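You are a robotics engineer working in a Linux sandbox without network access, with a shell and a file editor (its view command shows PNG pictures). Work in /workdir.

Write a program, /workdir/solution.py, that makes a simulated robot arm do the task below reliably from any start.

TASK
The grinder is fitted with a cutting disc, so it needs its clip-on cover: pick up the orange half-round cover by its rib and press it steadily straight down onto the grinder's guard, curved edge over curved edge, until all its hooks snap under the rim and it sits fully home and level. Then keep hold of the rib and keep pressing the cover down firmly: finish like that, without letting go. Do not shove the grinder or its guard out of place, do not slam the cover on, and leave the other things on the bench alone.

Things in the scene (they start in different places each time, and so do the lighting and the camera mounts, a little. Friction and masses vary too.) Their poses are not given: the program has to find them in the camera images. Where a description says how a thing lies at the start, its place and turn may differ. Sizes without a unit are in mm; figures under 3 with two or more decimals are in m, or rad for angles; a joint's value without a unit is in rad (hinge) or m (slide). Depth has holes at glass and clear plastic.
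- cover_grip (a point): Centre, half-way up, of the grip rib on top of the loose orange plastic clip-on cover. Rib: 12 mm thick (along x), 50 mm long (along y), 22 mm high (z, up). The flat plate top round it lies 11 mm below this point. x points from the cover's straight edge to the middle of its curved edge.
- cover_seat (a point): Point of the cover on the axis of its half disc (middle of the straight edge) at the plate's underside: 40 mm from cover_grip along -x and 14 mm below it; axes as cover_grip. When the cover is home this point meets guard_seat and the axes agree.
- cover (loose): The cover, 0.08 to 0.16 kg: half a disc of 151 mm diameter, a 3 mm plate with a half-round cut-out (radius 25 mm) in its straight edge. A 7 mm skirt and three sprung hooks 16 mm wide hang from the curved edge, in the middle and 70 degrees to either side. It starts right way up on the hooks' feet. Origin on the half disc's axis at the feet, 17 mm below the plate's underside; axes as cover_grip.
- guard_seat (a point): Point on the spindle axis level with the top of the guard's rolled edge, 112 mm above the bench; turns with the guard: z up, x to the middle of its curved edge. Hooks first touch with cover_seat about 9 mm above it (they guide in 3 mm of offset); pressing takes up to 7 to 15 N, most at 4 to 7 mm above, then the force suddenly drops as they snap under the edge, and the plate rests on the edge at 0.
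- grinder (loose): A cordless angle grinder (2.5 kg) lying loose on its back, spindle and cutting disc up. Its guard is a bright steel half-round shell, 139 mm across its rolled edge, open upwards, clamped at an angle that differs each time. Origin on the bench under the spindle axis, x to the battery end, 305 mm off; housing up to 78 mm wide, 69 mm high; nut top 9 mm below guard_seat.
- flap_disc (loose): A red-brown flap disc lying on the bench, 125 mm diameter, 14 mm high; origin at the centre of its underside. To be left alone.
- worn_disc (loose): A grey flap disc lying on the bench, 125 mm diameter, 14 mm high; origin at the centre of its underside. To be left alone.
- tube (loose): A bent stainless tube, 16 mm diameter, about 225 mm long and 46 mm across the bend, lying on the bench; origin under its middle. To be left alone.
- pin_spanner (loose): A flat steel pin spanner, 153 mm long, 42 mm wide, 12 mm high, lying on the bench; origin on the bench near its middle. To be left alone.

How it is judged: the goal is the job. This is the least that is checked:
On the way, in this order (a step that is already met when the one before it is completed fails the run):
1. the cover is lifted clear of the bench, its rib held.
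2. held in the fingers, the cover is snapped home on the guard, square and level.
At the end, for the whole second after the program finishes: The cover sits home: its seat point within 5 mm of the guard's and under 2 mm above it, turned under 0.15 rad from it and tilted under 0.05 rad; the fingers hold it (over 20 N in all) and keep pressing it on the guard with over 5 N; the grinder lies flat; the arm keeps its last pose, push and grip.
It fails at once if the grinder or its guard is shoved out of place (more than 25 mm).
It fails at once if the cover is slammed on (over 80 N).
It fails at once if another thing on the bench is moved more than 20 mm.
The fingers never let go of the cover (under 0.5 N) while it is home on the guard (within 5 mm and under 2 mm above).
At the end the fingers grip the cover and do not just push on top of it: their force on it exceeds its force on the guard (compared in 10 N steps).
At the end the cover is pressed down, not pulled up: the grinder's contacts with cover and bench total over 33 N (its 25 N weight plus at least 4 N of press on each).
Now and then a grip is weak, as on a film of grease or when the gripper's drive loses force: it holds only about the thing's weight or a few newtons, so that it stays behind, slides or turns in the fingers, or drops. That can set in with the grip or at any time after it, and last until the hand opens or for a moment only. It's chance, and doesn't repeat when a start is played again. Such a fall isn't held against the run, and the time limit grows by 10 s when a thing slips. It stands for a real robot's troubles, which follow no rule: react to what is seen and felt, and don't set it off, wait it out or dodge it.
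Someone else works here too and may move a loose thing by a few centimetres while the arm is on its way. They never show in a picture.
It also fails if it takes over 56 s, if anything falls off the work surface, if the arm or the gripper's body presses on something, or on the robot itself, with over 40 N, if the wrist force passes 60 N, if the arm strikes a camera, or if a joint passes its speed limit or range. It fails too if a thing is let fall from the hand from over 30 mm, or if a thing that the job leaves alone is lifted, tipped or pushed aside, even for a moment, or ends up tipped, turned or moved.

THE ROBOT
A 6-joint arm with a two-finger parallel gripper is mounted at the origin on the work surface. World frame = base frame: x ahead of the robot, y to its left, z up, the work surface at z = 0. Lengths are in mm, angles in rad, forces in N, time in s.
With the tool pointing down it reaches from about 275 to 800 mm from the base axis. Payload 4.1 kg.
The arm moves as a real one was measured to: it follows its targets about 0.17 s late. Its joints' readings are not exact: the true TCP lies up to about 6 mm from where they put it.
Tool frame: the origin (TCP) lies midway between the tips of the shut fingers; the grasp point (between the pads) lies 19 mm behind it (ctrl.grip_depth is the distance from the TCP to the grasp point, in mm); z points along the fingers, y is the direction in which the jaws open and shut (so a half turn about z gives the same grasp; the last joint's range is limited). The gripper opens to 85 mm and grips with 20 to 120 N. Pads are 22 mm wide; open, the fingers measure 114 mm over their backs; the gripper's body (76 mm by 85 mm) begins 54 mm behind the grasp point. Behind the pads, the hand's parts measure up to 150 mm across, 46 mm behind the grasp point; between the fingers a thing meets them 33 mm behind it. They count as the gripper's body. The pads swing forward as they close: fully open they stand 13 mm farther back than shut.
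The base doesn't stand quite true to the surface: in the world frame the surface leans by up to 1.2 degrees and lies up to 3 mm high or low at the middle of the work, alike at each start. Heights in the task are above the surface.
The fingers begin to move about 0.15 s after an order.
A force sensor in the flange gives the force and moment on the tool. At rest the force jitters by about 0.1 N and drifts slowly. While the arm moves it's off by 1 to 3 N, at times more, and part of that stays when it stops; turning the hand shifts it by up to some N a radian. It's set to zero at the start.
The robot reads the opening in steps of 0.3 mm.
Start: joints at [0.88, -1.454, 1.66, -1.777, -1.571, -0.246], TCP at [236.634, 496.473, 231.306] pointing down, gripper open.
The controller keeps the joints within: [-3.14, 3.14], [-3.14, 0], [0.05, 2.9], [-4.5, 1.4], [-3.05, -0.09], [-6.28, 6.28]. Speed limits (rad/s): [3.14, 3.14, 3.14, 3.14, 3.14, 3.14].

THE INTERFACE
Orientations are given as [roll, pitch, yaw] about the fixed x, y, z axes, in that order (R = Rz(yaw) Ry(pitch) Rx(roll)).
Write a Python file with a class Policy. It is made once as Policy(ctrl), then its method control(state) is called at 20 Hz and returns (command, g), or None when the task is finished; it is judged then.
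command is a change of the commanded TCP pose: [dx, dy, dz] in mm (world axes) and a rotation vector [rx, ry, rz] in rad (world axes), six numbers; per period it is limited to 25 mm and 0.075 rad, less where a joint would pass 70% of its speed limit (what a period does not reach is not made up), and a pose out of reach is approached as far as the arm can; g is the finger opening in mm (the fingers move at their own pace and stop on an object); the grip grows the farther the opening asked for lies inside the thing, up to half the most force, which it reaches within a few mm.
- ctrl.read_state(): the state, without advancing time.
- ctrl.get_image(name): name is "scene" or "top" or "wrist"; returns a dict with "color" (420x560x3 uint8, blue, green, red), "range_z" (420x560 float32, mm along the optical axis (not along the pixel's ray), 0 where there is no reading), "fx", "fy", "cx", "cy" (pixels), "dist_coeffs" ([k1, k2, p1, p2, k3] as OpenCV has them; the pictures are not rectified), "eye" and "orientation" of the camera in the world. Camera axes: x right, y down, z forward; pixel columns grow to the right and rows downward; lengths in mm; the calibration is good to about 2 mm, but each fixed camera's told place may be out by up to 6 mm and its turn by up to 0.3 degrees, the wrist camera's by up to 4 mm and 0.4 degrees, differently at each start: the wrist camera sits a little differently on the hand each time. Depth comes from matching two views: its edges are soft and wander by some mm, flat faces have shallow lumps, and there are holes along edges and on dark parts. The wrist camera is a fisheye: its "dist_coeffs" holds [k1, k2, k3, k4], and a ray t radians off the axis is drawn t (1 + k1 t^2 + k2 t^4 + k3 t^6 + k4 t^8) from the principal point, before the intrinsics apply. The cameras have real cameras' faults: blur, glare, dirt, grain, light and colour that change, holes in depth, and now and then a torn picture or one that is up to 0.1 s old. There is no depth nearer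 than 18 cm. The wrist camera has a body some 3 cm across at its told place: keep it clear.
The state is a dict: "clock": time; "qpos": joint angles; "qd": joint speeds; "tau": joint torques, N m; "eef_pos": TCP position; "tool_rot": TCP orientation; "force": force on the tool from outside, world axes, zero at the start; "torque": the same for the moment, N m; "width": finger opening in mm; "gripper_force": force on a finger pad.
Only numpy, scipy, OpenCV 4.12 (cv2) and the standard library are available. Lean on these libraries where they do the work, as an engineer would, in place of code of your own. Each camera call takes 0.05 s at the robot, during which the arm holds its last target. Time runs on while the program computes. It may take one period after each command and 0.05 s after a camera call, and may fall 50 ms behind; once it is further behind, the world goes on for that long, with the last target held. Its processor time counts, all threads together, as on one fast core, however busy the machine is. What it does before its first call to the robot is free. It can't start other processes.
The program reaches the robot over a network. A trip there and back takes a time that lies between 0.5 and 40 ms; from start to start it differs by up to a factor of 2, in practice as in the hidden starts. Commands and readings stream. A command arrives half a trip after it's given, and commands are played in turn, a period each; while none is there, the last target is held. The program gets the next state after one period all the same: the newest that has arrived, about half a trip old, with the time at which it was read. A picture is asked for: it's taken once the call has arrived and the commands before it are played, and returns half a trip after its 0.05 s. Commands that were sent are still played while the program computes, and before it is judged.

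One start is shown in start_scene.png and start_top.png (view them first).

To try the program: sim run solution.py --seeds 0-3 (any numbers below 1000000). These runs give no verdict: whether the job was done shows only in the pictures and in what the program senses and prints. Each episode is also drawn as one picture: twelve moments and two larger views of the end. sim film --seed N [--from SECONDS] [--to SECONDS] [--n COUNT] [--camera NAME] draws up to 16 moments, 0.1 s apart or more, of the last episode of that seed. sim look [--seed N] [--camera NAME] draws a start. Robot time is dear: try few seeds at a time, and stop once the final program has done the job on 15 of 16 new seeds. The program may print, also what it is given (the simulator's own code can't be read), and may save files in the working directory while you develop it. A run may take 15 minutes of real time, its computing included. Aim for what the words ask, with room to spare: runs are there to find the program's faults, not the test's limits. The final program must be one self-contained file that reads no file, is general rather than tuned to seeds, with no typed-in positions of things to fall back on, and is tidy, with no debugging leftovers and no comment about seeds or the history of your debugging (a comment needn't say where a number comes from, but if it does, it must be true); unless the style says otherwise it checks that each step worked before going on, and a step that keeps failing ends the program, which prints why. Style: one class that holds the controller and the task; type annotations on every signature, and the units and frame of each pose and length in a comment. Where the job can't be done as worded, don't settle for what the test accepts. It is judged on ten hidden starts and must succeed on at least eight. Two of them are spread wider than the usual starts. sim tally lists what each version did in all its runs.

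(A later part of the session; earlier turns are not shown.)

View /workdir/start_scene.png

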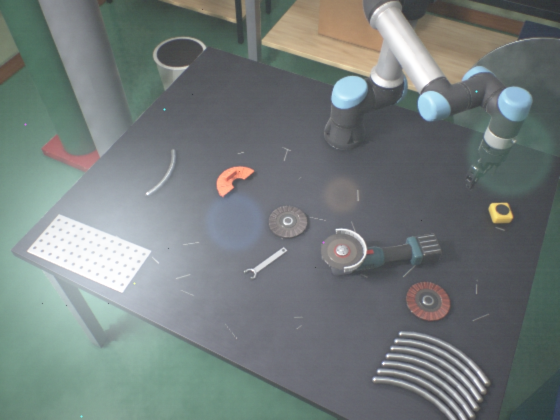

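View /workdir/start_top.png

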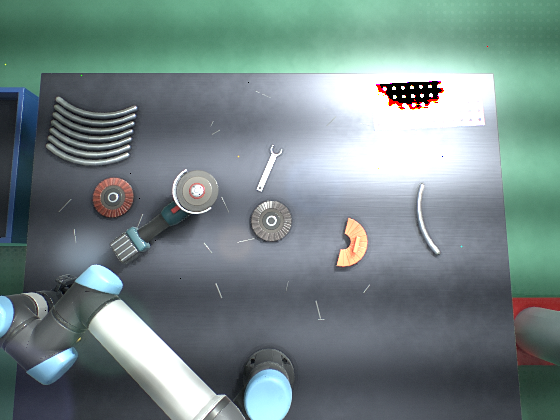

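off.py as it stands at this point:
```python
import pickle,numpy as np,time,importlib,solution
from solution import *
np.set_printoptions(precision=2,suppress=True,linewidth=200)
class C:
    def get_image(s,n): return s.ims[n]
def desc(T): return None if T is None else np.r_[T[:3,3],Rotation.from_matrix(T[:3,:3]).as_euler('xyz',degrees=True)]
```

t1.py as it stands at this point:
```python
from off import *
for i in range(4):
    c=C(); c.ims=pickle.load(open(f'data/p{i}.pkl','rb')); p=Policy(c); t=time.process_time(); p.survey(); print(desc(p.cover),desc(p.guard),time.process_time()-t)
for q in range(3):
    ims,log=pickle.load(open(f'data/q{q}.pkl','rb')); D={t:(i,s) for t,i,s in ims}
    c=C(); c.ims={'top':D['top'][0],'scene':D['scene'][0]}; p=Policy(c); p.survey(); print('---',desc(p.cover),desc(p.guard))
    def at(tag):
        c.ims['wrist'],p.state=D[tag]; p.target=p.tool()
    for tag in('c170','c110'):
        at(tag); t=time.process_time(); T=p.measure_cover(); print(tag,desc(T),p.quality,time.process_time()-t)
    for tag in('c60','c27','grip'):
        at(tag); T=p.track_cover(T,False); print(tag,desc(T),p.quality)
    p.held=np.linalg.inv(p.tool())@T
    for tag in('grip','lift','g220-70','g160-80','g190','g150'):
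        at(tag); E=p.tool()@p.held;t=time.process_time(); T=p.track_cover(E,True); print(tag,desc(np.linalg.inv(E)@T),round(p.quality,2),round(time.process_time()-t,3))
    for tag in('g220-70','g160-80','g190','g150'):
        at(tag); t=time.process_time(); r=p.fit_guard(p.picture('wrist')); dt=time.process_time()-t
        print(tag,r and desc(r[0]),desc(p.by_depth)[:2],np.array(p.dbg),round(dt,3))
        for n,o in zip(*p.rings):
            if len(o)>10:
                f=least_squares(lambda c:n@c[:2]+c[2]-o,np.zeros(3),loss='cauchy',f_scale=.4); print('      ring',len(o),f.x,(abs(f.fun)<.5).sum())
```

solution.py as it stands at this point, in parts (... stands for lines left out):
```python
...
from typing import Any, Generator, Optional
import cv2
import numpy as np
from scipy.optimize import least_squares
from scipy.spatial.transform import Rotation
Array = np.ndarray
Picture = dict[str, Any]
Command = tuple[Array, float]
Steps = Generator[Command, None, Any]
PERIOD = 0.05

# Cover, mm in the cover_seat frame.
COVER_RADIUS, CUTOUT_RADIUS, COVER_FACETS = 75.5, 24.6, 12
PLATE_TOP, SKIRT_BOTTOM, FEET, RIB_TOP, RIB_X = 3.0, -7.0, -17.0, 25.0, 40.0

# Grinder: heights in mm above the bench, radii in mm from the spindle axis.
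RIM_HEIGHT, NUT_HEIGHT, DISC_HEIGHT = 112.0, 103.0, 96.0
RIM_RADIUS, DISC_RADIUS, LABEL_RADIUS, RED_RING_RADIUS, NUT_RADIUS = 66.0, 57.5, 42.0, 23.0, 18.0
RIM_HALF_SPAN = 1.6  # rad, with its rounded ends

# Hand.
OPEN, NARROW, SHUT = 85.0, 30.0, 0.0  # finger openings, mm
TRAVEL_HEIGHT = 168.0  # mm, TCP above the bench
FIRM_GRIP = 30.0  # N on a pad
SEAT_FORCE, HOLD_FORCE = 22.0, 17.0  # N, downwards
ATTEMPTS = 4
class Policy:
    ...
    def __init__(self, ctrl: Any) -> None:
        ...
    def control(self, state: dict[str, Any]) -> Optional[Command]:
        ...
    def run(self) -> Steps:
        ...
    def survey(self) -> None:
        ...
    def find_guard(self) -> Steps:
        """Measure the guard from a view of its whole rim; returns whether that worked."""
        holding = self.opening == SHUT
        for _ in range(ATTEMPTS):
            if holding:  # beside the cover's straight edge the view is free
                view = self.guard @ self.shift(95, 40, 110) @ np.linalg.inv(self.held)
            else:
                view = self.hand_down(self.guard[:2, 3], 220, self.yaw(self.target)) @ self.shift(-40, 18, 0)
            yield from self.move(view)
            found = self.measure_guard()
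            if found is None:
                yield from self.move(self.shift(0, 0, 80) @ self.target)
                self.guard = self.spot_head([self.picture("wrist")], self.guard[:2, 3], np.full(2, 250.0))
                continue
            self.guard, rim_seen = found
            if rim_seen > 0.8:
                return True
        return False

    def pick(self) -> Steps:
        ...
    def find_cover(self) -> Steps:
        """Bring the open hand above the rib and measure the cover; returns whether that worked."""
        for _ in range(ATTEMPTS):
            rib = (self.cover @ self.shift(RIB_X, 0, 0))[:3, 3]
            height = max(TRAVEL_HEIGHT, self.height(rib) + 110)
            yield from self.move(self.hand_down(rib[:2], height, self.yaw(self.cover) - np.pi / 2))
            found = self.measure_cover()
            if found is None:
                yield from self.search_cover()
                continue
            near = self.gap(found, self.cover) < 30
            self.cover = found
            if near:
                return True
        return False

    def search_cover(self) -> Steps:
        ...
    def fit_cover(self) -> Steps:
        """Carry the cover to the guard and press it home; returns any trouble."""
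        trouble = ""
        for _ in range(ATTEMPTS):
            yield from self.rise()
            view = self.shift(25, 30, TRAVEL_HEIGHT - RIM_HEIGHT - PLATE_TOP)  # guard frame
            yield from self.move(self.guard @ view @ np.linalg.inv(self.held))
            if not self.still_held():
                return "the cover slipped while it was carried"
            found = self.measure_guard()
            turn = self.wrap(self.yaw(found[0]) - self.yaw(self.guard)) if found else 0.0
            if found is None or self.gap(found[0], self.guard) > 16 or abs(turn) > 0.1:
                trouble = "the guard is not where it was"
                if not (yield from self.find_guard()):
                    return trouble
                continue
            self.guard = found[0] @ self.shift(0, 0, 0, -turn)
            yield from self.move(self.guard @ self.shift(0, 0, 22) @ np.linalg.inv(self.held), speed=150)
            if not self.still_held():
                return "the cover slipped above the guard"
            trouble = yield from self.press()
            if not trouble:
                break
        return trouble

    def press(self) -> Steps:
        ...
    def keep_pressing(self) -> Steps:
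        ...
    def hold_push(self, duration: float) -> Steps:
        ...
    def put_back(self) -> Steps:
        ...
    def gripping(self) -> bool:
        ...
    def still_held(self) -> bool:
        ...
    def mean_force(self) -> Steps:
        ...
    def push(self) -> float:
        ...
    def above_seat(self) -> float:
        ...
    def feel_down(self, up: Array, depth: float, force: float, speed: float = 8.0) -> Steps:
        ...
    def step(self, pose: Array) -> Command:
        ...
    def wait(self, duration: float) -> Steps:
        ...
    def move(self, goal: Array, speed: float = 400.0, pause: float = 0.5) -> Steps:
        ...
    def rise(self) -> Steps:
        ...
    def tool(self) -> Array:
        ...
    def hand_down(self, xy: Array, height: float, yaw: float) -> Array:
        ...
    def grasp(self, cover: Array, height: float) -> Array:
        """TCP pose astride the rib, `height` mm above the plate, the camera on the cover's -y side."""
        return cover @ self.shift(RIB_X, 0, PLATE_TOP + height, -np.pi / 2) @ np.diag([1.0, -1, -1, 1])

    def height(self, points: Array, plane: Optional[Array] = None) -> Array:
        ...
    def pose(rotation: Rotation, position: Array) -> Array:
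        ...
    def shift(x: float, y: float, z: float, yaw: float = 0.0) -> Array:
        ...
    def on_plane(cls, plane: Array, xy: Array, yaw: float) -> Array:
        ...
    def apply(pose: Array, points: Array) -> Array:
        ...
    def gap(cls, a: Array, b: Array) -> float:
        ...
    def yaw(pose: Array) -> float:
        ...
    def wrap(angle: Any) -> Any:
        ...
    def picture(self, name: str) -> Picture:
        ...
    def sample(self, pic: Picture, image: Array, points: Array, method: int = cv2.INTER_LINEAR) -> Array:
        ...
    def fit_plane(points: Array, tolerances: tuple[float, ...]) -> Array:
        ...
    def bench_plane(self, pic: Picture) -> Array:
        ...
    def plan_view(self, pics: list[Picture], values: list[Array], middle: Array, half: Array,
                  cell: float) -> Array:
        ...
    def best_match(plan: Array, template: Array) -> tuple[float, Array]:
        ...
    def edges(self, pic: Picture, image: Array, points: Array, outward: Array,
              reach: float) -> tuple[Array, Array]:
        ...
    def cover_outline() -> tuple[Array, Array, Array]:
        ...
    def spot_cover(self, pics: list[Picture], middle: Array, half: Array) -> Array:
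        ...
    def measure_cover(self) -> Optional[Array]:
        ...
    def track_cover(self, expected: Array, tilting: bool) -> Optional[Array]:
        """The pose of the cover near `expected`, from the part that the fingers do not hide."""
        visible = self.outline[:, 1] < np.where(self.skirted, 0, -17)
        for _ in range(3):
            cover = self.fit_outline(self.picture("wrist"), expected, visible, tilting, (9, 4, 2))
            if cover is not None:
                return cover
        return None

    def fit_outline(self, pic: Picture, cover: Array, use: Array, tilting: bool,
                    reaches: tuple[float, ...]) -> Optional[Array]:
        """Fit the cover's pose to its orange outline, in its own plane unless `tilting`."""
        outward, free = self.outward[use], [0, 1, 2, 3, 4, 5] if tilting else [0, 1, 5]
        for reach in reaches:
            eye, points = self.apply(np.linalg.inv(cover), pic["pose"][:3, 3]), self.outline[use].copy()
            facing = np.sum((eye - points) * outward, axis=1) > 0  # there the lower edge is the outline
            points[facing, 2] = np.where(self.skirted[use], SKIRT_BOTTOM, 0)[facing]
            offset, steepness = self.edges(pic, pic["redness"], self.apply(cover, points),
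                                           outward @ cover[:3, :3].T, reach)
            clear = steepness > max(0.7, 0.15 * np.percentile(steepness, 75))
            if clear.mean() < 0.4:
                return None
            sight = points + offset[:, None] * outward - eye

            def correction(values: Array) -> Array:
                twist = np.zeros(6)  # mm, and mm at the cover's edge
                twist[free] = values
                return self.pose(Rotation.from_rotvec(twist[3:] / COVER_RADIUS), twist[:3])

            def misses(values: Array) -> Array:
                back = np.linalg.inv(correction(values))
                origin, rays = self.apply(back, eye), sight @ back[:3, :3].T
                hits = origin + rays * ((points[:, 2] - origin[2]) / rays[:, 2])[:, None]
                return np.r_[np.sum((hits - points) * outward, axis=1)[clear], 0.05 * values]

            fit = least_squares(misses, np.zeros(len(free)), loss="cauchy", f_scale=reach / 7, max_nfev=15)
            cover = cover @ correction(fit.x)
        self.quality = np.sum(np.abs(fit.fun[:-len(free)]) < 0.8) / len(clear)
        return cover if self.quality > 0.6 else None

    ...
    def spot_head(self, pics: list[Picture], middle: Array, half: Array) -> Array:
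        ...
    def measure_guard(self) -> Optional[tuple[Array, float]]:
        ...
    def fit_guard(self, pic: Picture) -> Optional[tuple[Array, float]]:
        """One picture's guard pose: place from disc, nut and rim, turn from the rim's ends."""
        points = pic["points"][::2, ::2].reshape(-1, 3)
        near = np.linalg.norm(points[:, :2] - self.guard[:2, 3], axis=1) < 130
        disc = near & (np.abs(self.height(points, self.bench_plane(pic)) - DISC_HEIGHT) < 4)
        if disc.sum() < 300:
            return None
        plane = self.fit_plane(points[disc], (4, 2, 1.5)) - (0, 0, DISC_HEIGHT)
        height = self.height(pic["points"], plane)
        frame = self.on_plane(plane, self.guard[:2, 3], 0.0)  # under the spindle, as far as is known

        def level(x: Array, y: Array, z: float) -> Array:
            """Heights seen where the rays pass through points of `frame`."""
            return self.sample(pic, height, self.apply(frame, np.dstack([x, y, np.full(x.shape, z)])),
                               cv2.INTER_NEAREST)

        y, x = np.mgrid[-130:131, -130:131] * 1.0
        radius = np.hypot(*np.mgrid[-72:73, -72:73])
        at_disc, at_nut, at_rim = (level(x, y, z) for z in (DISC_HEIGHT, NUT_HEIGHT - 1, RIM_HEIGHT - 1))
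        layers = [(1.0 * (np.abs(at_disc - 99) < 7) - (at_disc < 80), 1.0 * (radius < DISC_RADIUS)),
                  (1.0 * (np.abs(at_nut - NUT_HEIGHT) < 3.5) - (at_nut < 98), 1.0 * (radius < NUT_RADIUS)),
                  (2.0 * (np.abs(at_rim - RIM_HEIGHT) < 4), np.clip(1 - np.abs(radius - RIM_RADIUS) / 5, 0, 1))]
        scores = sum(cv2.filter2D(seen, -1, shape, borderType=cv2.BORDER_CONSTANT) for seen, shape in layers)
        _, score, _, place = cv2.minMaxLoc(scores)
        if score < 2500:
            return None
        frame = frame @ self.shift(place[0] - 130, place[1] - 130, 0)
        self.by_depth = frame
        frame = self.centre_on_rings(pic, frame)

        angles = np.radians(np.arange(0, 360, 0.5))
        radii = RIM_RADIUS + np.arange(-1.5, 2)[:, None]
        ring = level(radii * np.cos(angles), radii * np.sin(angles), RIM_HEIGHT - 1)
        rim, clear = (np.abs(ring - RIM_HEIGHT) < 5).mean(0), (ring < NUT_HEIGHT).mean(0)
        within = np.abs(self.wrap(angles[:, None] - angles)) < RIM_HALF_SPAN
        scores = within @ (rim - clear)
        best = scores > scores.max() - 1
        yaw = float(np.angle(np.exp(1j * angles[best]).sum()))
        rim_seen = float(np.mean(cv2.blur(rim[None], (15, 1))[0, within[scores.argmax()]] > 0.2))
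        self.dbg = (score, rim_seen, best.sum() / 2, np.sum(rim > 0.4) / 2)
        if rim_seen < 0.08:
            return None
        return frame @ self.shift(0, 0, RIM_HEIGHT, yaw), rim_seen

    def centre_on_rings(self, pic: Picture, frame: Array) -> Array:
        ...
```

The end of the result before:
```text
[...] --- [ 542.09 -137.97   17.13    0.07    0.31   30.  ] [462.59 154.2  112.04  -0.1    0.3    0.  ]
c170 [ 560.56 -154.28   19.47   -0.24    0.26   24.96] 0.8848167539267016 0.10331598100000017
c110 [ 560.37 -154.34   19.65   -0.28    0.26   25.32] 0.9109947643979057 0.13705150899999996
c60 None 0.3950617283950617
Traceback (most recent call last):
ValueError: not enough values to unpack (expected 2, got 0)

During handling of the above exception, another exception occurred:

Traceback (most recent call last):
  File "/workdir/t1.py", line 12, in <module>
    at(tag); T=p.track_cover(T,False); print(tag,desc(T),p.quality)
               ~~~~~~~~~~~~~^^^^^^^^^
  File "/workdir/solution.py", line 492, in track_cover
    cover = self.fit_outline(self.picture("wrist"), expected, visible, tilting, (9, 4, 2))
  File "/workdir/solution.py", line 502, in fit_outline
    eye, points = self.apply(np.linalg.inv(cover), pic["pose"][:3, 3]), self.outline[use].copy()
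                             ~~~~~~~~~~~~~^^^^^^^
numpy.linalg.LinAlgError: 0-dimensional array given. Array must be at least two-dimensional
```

```bash
cd /workdir; cat >> off.py <<'E'
def draw(p,pic,T,img=None,col=(0,255,0),s=2):
    if img is None:
        img=pic['color']; img=cv2.resize(np.clip(img*(230/np.percentile(img,99)),0,255).astype(np.uint8),None,fx=s,fy=s,interpolation=cv2.INTER_CUBIC)
    if T is not None:
        L=p.apply(np.linalg.inv(pic['pose'])@T,p.outline)
        uv=cv2.fisheye.distortPoints((L[:,:2]/L[:,2:])[None].copy(),pic['matrix'],pic['lens'])[0]
        for u in uv: cv2.circle(img,tuple(np.round((u+.5)*s-.5).astype(int).tolist()),1,col,-1)
    return img
E
cat > t2.py <<'E'
from off import *
ims,log=pickle.load(open(f'data/q0.pkl','rb')); D={t:(i,s) for t,i,s in ims}
c=C(); c.ims={'top':D['top'][0],'scene':D['scene'][0]}; p=Policy(c); p.survey()
def at(tag):
    c.ims['wrist'],p.state=D[tag]; p.target=p.tool()
at('c110');T=p.measure_cover();o=[]
for tag in('c110','c60','c27','grip'):
    at(tag);pic=p.picture('wrist'); im=draw(p,pic,T); 
    U=p.track_cover(T,False); print(desc(U),p.quality); o.append(draw(p,pic,U,im,(255,0,0))[100:,200:1000])
cv2.imwrite('o.png',np.vstack([np.hstack(o[:2]),np.hstack(o[2:])]))
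E
python3 t2.py
```

View /workdir/o.png

```text
[ 560.46 -154.22   19.65   -0.28    0.26   24.97] 1.0
None 0.3950617283950617
None 0.3950617283950617
None 0.30864197530864196
```

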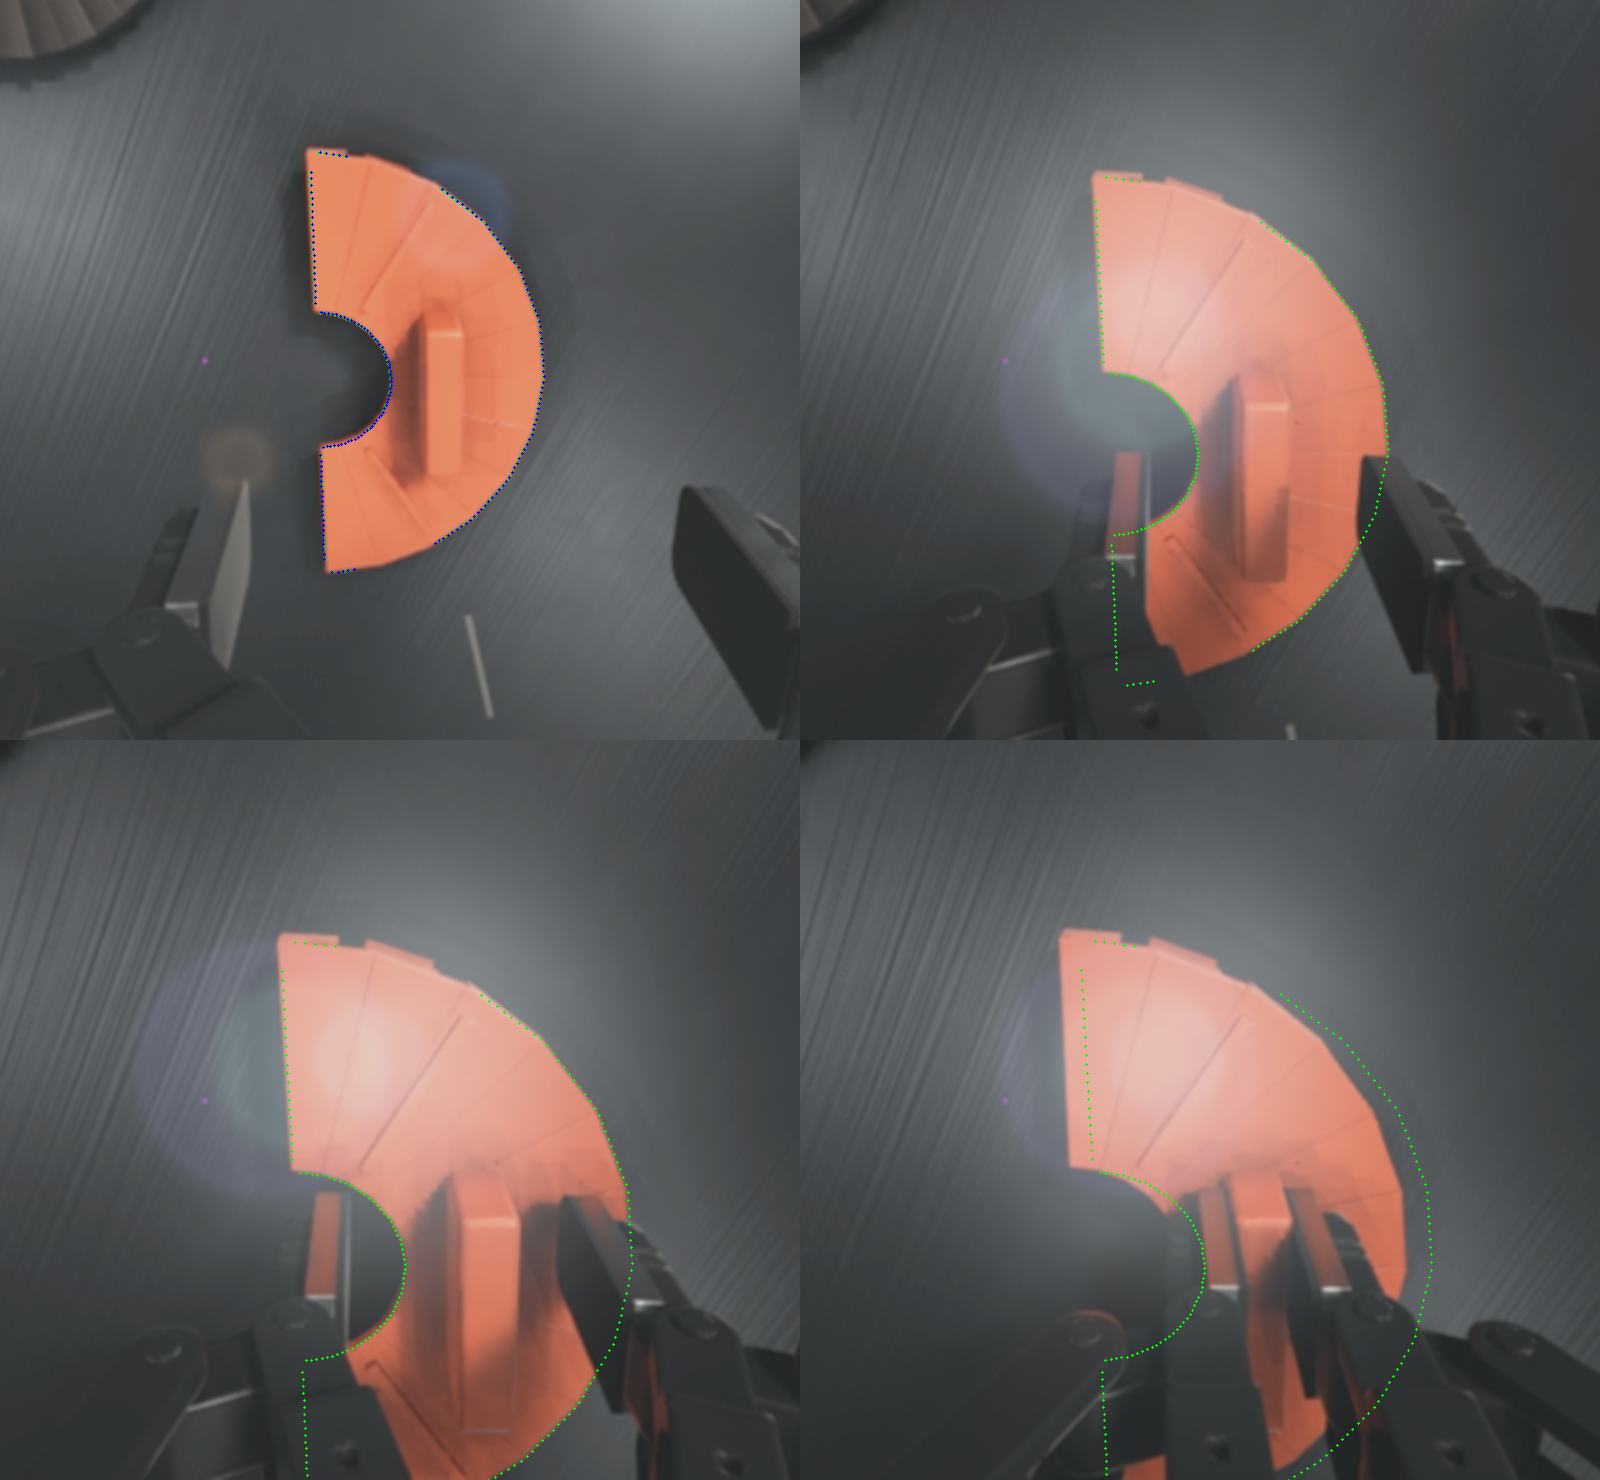

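```bash
cd /workdir; sed -i 's/self.yaw(self.cover) - np.pi \/ 2/self.yaw(self.cover) + np.pi \/ 2/; s/PLATE_TOP + height, -np.pi \/ 2/PLATE_TOP + height, np.pi \/ 2/; s/cover.s -y side/cover'"'"'s +y side/; s/self.outline\[:, 1\] < np.where(self.skirted, 0, -17)/self.outline[:, 1] > np.where(self.skirted, 0, 17)/; s/self.shift(25, 30,/self.shift(25, -30,/; s/self.shift(95, 40, 110)/self.shift(95, -40, 110)/' solution.py
sed -i "s/^    def at(tag):/    if q: p.outline=p.outline*(1,-1,1); p.outward=p.outward*(1,-1,1); p.track_cover=lambda e,t,p=p:p.fit_outline(p.picture('wrist'),e,p.outline[:,1]<np.where(p.skirted,0,-17),t,(9,4,2))\n    def at(tag):/" t1.py; python3 t1.py
```

```text
[554.13 118.08  24.62  -0.18   0.46  10.  ] [ 514.83 -289.5   121.72   -0.25    0.43    0.  ] 0.24886889899999998
[ 542.09 -137.97   17.13    0.07    0.31   30.  ] [462.59 154.2  112.04  -0.1    0.3    0.  ] 0.18917311999999997
[430.16 261.97  19.73   0.51  -0.21 100.  ] [695.06 -50.22 111.61   0.11   0.54   0.  ] 0.19067689100000007
[ 506.15 -305.99   27.89    0.5     0.04   90.  ] [514.98 182.09 122.44  -0.04   0.5    0.  ] 0.19060912400000007
--- [ 542.09 -137.97   17.13    0.07    0.31   30.  ] [462.59 154.2  112.04  -0.1    0.3    0.  ]
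c170 [ 560.56 -154.28   19.47   -0.24    0.26   24.96] 0.8848167539267016 0.09477948300000016
c110 [ 560.37 -154.34   19.65   -0.28    0.26   25.32] 0.9109947643979057 0.12814664199999992
c60 [ 560.05 -154.26   19.65   -0.28    0.26   25.73] 1.0
c27 [ 559.84 -154.21   19.65   -0.28    0.26   25.59] 0.9382716049382716
grip [ 554.68 -155.71   19.67   -0.28    0.26   24.15] 1.0
grip [ 0.08 -0.38 -0.9  -0.33 -1.04  0.2 ] 1.0 0.024
lift [ 0.03 -0.18 -0.44 -0.34 -0.73  0.19] 1.0 0.023
g220-70 [ 0.09 -0.82 -1.56  0.52 -1.66  0.21] 1.0 0.023
g160-80 [ 0.09 -0.39 -0.52 -0.51 -0.64  0.28] 1.0 0.023
g190 [ 0.12 -0.61 -0.75 -0.1  -1.    0.19] 0.96 0.027
g150 [ 0.07 -0.33 -0.04 -1.23 -0.53  0.31] 0.98 0.023
g220-70 [455.85 146.38 113.89  -0.22   0.08  19.25] [456.59 146.2 ] [9866.57    0.56   54.    100.  ] 0.05
      ring 86 [-0.05 -1.5   1.07] 84
      ring 66 [ 0.09 -1.08  1.97] 66
g160-80 [455.23 144.23 114.09  -0.07   0.08  38.5 ] [456.59 144.2 ] [9134.97    0.19   82.5    33.  ] 0.191
      ring 90 [-0.16  0.6   1.08] 88
      ring 64 [-0.01  0.79  2.03] 63
g190 [449.62 145.47 114.12  -0.11   0.08  28.63] [449.59 145.2 ] [3591.27    0.3    20.5    39.  ] 0.173
      ring 15 [9.07 4.89 7.24] 15
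g150 None [450.59 143.2 ] [5506.    0.   17.    0.] 0.176
      ring 37 [4.67 0.97 0.24] 26
      ring 34 [5.36 1.28 1.4 ] 33
--- [430.16 261.97  19.73   0.51  -0.21 100.  ] [695.06 -50.22 111.61   0.11   0.54   0.  ]
c170 [437.32 255.74  21.25   0.36  -0.06 100.01] 0.806282722513089 0.09397893499999999
c110 [437.67 255.76  21.21   0.28  -0.15  99.96] 0.7591623036649214 0.1271915220000004
c60 [434.56 255.02  21.22   0.28  -0.15 100.44] 0.7901234567901234
c27 [434.51 254.93  21.22   0.28  -0.15 100.64] 0.691358024691358
grip [428.64 265.81  21.27   0.3   -0.11  92.99] 0.7530864197530864
grip [  0.04  -0.98 -10.7   -7.76  -8.02   0.19] 0.89 0.041
lift [ -0.14  -1.3  -10.37  -7.78  -8.02   0.54] 0.89 0.041
g220-70 [-0.48 -2.69 -1.58  1.35 -1.11 -0.97] 1.0 0.042
g160-80 [-0.49 -2.7  -1.36  1.63 -0.79 -0.97] 1.0 0.02
g190 [-0.56 -2.21 -1.18  2.02  0.32 -1.  ] 0.96 0.021
g150 [-0.49 -2.66 -1.33  1.84 -0.77 -1.05] 0.96 0.018
g220-70 [ 703.69  -45.95  115.29    0.52   -0.34 -164.5 ] [704.06 -46.22] [5553.53    0.7     1.5   117.  ] 0.043
      ring 43 [ 0.9  -2.42  1.01] 43
      ring 52 [ 0.5  -2.09  1.81] 44
g160-80 [ 704.8   -45.99  115.26    0.4    -0.41 -162.5 ] [704.06 -47.22] [6317.29    0.14   37.5    16.  ] 0.188
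      ring 57 [ 0.78 -1.14  0.94] 54
      ring 63 [ 0.54 -1.25  1.9 ] 60
g190 None [708.06 -45.22] [3550.82    0.03    3.5     4.5 ] 0.162
      ring 14 [-12.73  -1.09   9.87] 10
      ring 28 [-1.88 -2.16  0.05] 25
g150 None [706.06 -44.22] [4989.87    0.     65.5     0.  ] 0.163
      ring 38 [-1.78 -3.79  1.18] 34
      ring 42 [-1.18 -3.76  1.32] 38
--- [ 506.15 -305.99   27.89    0.5     0.04   90.  ] [514.98 182.09 122.44  -0.04   0.5    0.  ]
c170 [ 505.39 -310.24   23.06    0.35    0.25   89.75] 0.9057591623036649 0.09392748699999931
c110 [ 505.5  -310.79   22.81    0.33    0.     89.31] 1.0 0.14062003899999986
c60 [ 505.09 -311.03   22.81    0.33    0.     89.29] 0.8148148148148148
c27 [ 505.46 -311.24   22.81    0.33    0.     89.41] 0.8765432098765432
grip [ 506.68 -304.87   22.8     0.33   -0.01   91.33] 0.8518518518518519
grip [-0.06  0.3  -1.01  2.57  0.64 -1.38] 0.99 0.039
lift [-0.14  0.26 -1.29  2.44  1.07 -1.35] 1.0 0.039
g220-70 [-0.6   0.55 -7.18 -4.72 -6.36  0.15] 1.0 0.032
g160-80 [-0.61 -0.28  1.76  5.5   3.72 -1.44] 0.88 0.03
g190 [-0.77 -0.52  2.75 10.78  3.48 -2.49] 0.91 0.02
g150 [-0.55 -0.68  3.65 10.16  5.75 -1.94] 0.9 0.022
g220-70 [509.32 181.11 116.2    0.02  -0.34 -33.  ] [509.98 180.09] [7792.23    0.4    61.5    60.5 ] 0.049
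      ring 56 [0.63 2.13 0.89] 56
      ring 59 [0.61 2.06 1.64] 59
g160-80 [508.41 182.89 116.18  -0.2   -0.29  -5.75] [509.98 183.09] [7859.26    0.22    2.     36.  ] 0.193
      ring 70 [ 0.22 -0.74  0.96] 69
      ring 54 [ 0.18 -0.89  1.69] 53
g190 [508.8  183.94 116.41  -0.45  -0.59  -5.5 ] [506.98 183.09] [4576.49    0.12    2.5    17.5 ] 0.191
      ring 38 [ 3.4  -1.59  1.18] 33
      ring 45 [ 3.9  -1.37  1.46] 43
g150 None [506.98 184.09] [6586.     0.    27.5    0. ] 0.191
      ring 62 [ 2.88 -1.72  0.59] 59
      ring 48 [ 3.98 -2.15  1.65] 47
```

```bash
cd /workdir; python3 - <<'E'
s=open('solution.py').read()
s=s.replace("66.0, 57.5, 42.0, 23.0, 18.0","66.0, 57.5, 43.8, 24.0, 18.0")
s=s.replace("[0, 1, 2, 3, 4, 5] if tilting else [0, 1, 5]","[0, 1, 2, 5] if tilting else [0, 1, 5]")
s=s.replace("1.0 * (radius < DISC_RADIUS)),","np.sign(DISC_RADIUS - radius) * (np.abs(radius - DISC_RADIUS) < 12) + 0.3 * (radius < DISC_RADIUS)),")
s=s.replace("1.0 * (radius < NUT_RADIUS)),","np.sign(NUT_RADIUS - radius) * (radius < 26)),")
s=s.replace("score < 2500","score < 800")
open('solution.py','w').write(s)
E
cat > wrap.txt <<'E'


import pickle as _pk, os as _os
_Base = Policy
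def _d(T): return None if T is None else np.round(np.r_[T[:3,3],Rotation.from_matrix(T[:3,:3]).as_euler('xyz',degrees=True)],1).tolist()
class Policy(_Base):
    def __init__(s, ctrl):
        s.pics=[]; s.log=[]; s.phase=''
        super().__init__(ctrl)
    def say(s,*a): print(f"[{s.state['clock']:.1f}]",*a)
    def picture(s,name):
        pic=super().picture(name)
        import sys
        f=sys._getframe(1); tag=f.f_code.co_name+'/'+f.f_back.f_code.co_name
        s.pics.append(dict(name=name,tag=tag,im={k:pic[k] for k in('color','range_z','fx','fy','cx','cy','dist_coeffs','eye','orientation')},state=s.state,cover=s.cover,guard=s.guard,held=s.held,bench=s.bench,target=s.target))
        return pic
    def measure_guard(s,*a):
        r=super().measure_guard(*a); s.say('guard',r and (_d(r[0]),round(r[1],2))); return r
    def measure_cover(s):
        r=super().measure_cover(); s.say('cover',_d(r)); return r
    def track_cover(s,e,*a,**k):
        r=super().track_cover(e,*a,**k); s.say('track',None if r is None else _d(np.linalg.inv(e)@r),round(s.state['gripper_force'])); return r
    def press(s):
        s.phase='press'; r=yield from super().press(); s.say('pressed',r,round(s.above_seat(),2),(s.guard[:3,:3].T@(s.state['force']-s.zero)).round(1)); return r
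    def control(s,st):
        r=super().control(st)
        s.log.append(dict(st=st,target=s.target,phase=s.phase,guard=s.guard,held=s.held,zero=getattr(s,'zero',None),g=s.opening))
        if r is None:
            if s.phase: s.say('end',round(s.above_seat(),2),(s.guard[:3,:3].T@(st['force']-s.zero)).round(1),'grip',round(st['gripper_force']),'held',_d(s.held)[:3])
            s.picture('wrist')
            n='r%d_%d'%tuple(s.pics[0]['im']['eye'][:2]*100%10000)
            _pk.dump((s.pics,s.log),open(f'data/{n}.pkl','wb')); print('saved',n)
        return r
E
cat solution.py wrap.txt > dev.py; sim run dev.py --seeds 0-3
```

```text
seed 0: stopped at 56.00 s: out of time (56.0 s, 0.31 s of it while the program computed)
  peaks (forces smoothed over 0.04 s; joint_speed as a share of its limit): {'wrist_N': 14.1, 'joint_speed': 0.59}
  printed:
    [2.5] guard ([511.9, 179.1, 116.6, -0.1, 0.6, -4.8], 0.99)
    [5.5] cover [508.2, -307.1, 23.7, 0.1, 1.0, 88.1]
    [6.7] track [0.5, -0.1, 0.0, 0.0, 0.0, 1.6] 0
    [10.2] track [2.1, -0.2, 0.0, 0.0, 0.0, 0.2] 61
    [10.9] track [0.1, -0.1, -0.3, 0.0, 0.0, 0.1] 60
    [14.1] track [0.0, -0.2, -0.6, 0.0, 0.0, 0.1] 60
    [14.1] guard ([509.1, 183.4, 116.8, -0.3, 0.5, -19.0], 0.41)
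    [15.4] guard ([512.3, 179.2, 117.3, -0.3, 0.3, -11.4], 0.55)
    [16.2] guard ([512.1, 179.0, 117.3, -0.3, 0.4, -5.0], 0.58)
    [17.1] guard ([512.2, 179.3, 117.3, -0.3, 0.4, -7.8], 0.58)
    [18.0] guard ([512.2, 179.2, 117.3, -0.2, 0.4, -4.3], 0.57)
    18.0 s: the guard is not where it was.
    [26.0] cover [508.8, -305.1, 23.6, 0.2, 1.0, 91.1]
    [27.2] track [0.5, 0.0, 0.0, 0.0, 0.0, -0.4] 0
    [30.7] track [2.1, -0.3, 0.0, 0.0, 0.0, 0.1] 61
    [31.4] track [0.1, -0.0, -0.2, 0.0, 0.0, 0.1] 60
    [34.7] track [0.0, -0.3, -0.7, -0.0, 0.0, 0.1] 60
    [34.7] guard ([508.7, 183.6, 116.9, -0.4, 0.4, -18.5], 0.37)
    [35.9] guard ([512.3, 179.2, 117.3, -0.3, 0.4, -4.4], 0.57)
    [36.8] guard ([512.3, 179.2, 117.3, -0.2, 0.4, -3.8], 0.57)
    [37.5] guard ([512.3, 179.3, 117.3, -0.3, 0.4, -11.6], 0.58)
    [38.4] guard ([512.1, 179.0, 117.3, -0.2, 0.3, -9.8], 0.55)
    38.4 s: the guard is not where it was.
    [46.6] cover [509.3, -302.9, 23.5, 0.2, 0.9, 89.7]
    [47.8] track [0.5, -0.1, -0.0, 0.0, 0.0, 1.9] 0
    [51.3] track [2.1, -0.3, 0.0, 0.0, 0.0, 0.3] 61
    [52.0] track [-0.1, 0.0, -0.2, -0.0, 0.0, -0.1] 60
    [55.3] track [-0.1, -0.1, -0.5, 0.0, 0.0, -0.0] 60
    [55.3] guard ([512.1, 180.0, 116.8, -0.2, 0.5, -8.5], 0.52)
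seed 1: stopped at 56.00 s: out of time (56.0 s, 0.28 s of it while the program computed)
  peaks (forces smoothed over 0.04 s; joint_speed as a share of its limit): {'wrist_N': 28.43, 'joint_speed': 0.57}
  printed:
    [3.6] guard ([704.4, -45.7, 115.4, 0.1, -0.4, -159.9], 1.0)
    [6.7] cover [439.4, 252.0, 21.4, 0.0, 0.1, 100.0]
    [7.9] track [0.1, 0.4, 0.0, 0.0, 0.0, -0.3] 0
    [11.3] track [-2.0, 0.4, 0.0, 0.0, 0.0, -0.5] 61
    [11.9] track [0.5, -0.8, -1.7, 0.0, 0.0, 0.8] 60
    [15.2] track [0.8, -1.3, -2.9, 0.0, 0.0, 1.0] 60
    [15.2] guard ([713.7, -45.0, 115.8, 0.1, -0.1, -160.6], 0.44)
    [16.5] track [0.8, -1.2, -2.6, 0.0, 0.0, 1.0] 60
    [18.7] pressed the cover stuck above its seat 10.07 [11.8 -4.5 23.2]
    [20.0] track [0.8, -1.3, -2.8, 0.0, 0.0, 1.1] 60
    [20.0] guard ([713.3, -46.9, 115.7, 0.0, -0.1, -171.5], 0.36)
    [21.3] guard ([708.4, -44.5, 115.9, 0.1, -0.2, -158.4], 0.52)
    [22.0] guard ([708.1, -44.2, 115.9, 0.1, -0.2, -157.2], 0.56)
    [22.8] guard ([707.9, -44.1, 115.9, 0.1, -0.2, -159.8], 0.56)
    [23.7] guard ([708.1, -44.1, 115.9, 0.1, -0.2, -158.6], 0.57)
    23.7 s: the guard is not where it was.
    [31.7] cover [440.1, 249.8, 21.3, 0.0, -0.0, 99.9]
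    [32.9] track [0.3, 0.3, 0.0, 0.0, 0.0, -0.2] 0
    [36.3] track [-2.1, 0.3, 0.0, 0.0, 0.0, -0.5] 60
    [36.9] track [0.5, -0.8, -2.2, 0.0, 0.0, 0.7] 60
    [40.2] track [0.8, -1.3, -2.8, 0.0, 0.0, 1.1] 60
    [40.2] guard ([713.2, -45.5, 115.8, 0.1, -0.1, -160.8], 0.46)
    [41.5] track [0.8, -1.2, -2.5, 0.0, 0.0, 1.0] 60
    [44.2] pressed the cover stuck above its seat 8.75 [13.5 -4.8 24.3]
    [45.5] track [0.8, -1.2, -2.5, 0.0, 0.0, 1.0] 60
    [45.5] guard ([714.4, -46.4, 115.7, 0.0, -0.1, -169.1], 0.34)
    [46.8] guard ([708.4, -44.5, 115.9, 0.1, -0.1, -160.5], 0.52)
    [47.6] guard ([708.1, -44.2, 115.9, 0.1, -0.2, -160.2], 0.57)
    [48.4] guard ([708.2, -44.1, 115.9, 0.1, -0.2, -157.7], 0.57)
    [49.1] guard ([708.0, -44.2, 115.9, 0.1, -0.2, -163.6], 0.57)
    49.1 s: the guard is not where it was.
seed 2: stopped at 56.00 s: out of time (56.0 s, 0.21 s of it while the program computed)
  peaks (forces smoothed over 0.04 s; joint_speed as a share of its limit): {'wrist_N': 24.56, 'joint_speed': 0.54}; upsets: ['cover was moved 19 mm at 3.5 s']
  printed:
    [2.4] guard ([455.1, 143.3, 114.0, -0.2, 0.2, 30.1], 1.0)
    [4.2] cover [560.7, -154.0, 19.5, -0.2, 0.3, 25.2]
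    [5.4] track [-0.6, 0.1, 0.0, 0.0, 0.0, 0.6] 0
    [8.5] track [1.8, 0.0, 0.0, 0.0, 0.0, -0.1] 61
    [9.2] track [0.0, -0.1, -0.1, -0.0, 0.0, 0.1] 60
    [11.7] track [0.1, -0.1, -0.0, 0.0, 0.0, 0.0] 60
    [11.7] guard ([451.2, 146.5, 114.1, -0.0, 0.1, 18.3], 0.39)
    [12.9] guard ([456.3, 145.6, 113.8, -0.0, -0.0, 25.4], 0.57)
    [13.8] guard ([456.2, 145.3, 113.7, -0.0, 0.0, 23.1], 0.58)
    [14.6] guard ([456.2, 145.2, 113.7, -0.0, 0.0, 27.5], 0.58)
    [15.4] guard ([456.2, 145.4, 113.7, -0.0, 0.0, 24.4], 0.58)
    15.4 s: the guard is not where it was.
    [22.6] cover [562.4, -153.2, 19.4, -0.3, 0.3, 26.6]
    [23.8] track [-0.4, 0.1, -0.0, 0.0, 0.0, -0.5] 0
    [26.9] track [1.8, -0.1, 0.0, -0.0, 0.0, -0.0] 61
    [27.6] track [-0.0, 0.0, 0.1, 0.0, 0.0, 0.0] 60
    [30.0] track [0.0, -0.1, 0.1, 0.0, 0.0, 0.0] 60
    [30.0] guard ([450.4, 145.6, 114.1, -0.0, 0.1, 26.5], 0.4)
    [31.2] track [0.0, -0.1, -0.0, -0.0, 0.0, 0.0] 60
    [34.3] pressed the cover stuck above its seat 7.79 [ 8.3 -4.  23.5]
    [35.6] track [0.0, -0.0, 0.1, 0.0, 0.0, -0.0] 60
    [35.6] guard ([450.4, 146.3, 114.1, -0.1, 0.0, 16.1], 0.33)
    [36.9] guard ([456.2, 145.3, 113.8, -0.1, -0.0, 25.4], 0.54)
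    [37.7] guard ([456.2, 145.3, 113.8, -0.0, -0.0, 24.6], 0.58)
    [38.5] guard ([456.2, 145.3, 113.7, -0.0, 0.0, 27.9], 0.58)
    [39.3] guard ([456.3, 145.4, 113.8, -0.0, -0.1, 25.6], 0.58)
    39.3 s: the guard is not where it was.
    [46.5] cover [564.4, -152.5, 19.4, -0.3, 0.4, 26.9]
    [47.8] track [-0.4, 0.1, 0.0, 0.0, 0.0, -0.6] 0
    [50.9] track [1.8, -0.1, 0.0, 0.0, 0.0, -0.1] 61
    [51.5] track [-0.0, -0.0, -0.0, -0.0, 0.0, 0.0] 60
    [53.9] track [0.0, -0.1, 0.1, -0.0, 0.0, 0.0] 60
    [53.9] guard ([450.8, 145.6, 114.1, -0.1, 0.0, 25.7], 0.42)
    [55.2] track [0.0, -0.1, 0.0, -0.0, 0.0, 0.0] 60
seed 3: stopped at 56.00 s: out of time (56.0 s, 0.37 s of it while the program computed)
  peaks (forces smoothed over 0.04 s; joint_speed as a share of its limit): {'wrist_N': 24.07, 'joint_speed': 0.57}; upsets: ['cover was moved 25 mm at 1.7 s']
  printed:
    [4.0] guard ([510.1, -291.9, 118.4, 0.4, 0.5, 73.5], 1.0)
    [6.5] cover [542.4, 145.3, 22.2, -0.3, 0.5, 9.1]
    [7.4] cover [542.4, 145.3, 22.2, -0.2, 0.3, 9.1]
    [8.6] track [0.5, 0.1, 0.0, 0.0, 0.0, -0.1] 0
    [12.1] track [1.1, 0.2, 0.0, 0.0, 0.0, -0.3] 35
    12.8 s: the cover slipped as it was lifted.
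    [16.6] cover [543.0, 145.3, 22.3, -0.2, 0.4, 9.1]
    [17.9] track [0.5, 0.2, 0.0, 0.0, 0.0, -0.1] 0
    [21.4] track [1.1, 0.3, 0.0, 0.0, 0.0, -0.3] 61
    [22.1] track [0.4, -0.5, -1.3, 0.0, 0.0, 0.6] 60
    [24.9] track [0.8, -1.2, -2.6, 0.0, 0.0, 1.1] 60
    [24.9] guard ([505.0, -295.6, 118.8, -0.1, 0.7, 69.9], 0.46)
    [26.2] track [0.8, -1.0, -2.7, 0.0, 0.0, 1.2] 60
    [28.4] pressed the cover stuck above its seat 9.62 [ 7.7  2.8 23.5]
    [29.7] track [0.7, -1.1, -2.6, 0.0, 0.0, 1.0] 60
    [29.7] guard ([503.3, -294.3, 118.8, -0.2, 0.7, 60.6], 0.35)
    [31.2] guard ([508.3, -291.3, 119.2, -0.1, 0.5, 74.2], 0.54)
    [32.0] guard ([508.3, -291.3, 119.2, -0.0, 0.4, 75.9], 0.58)
    [32.8] guard ([508.3, -291.4, 119.2, -0.0, 0.5, 75.9], 0.58)
    [33.5] guard ([508.2, -291.4, 119.2, -0.0, 0.5, 74.9], 0.58)
    33.5 s: the guard is not where it was.
    [40.9] cover [543.7, 145.4, 22.2, -0.1, 0.3, 9.0]
    [42.2] track [0.5, 0.2, 0.0, 0.0, 0.0, -0.1] 0
    [45.8] track [1.0, 0.3, 0.0, 0.0, 0.0, -0.4] 61
    [46.4] track [0.4, -0.5, -1.3, 0.0, 0.0, 0.6] 60
    [49.3] track [0.8, -1.2, -2.7, 0.0, 0.0, 1.1] 60
    [49.3] guard ([503.5, -295.1, 118.8, -0.2, 0.7, 61.5], 0.38)
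    [50.6] guard ([508.3, -291.4, 119.2, -0.1, 0.5, 75.6], 0.58)
    [51.3] guard ([508.3, -291.4, 119.2, -0.1, 0.6, 75.9], 0.58)
    [52.1] guard ([508.3, -291.4, 119.2, -0.1, 0.5, 76.0], 0.58)
    [52.8] guard ([508.3, -291.4, 119.2, -0.1, 0.5, 76.0], 0.58)
    52.8 s: the guard is not where it was.
seed 0 drawn, picture: /workdir/pics/film_11_0.png
seed 1 drawn, picture: /workdir/pics/film_11_1.png
seed 2 drawn, picture: /workdir/pics/film_11_2.png
seed 3 drawn, picture: /workdir/pics/film_11_3.png
4 run
```

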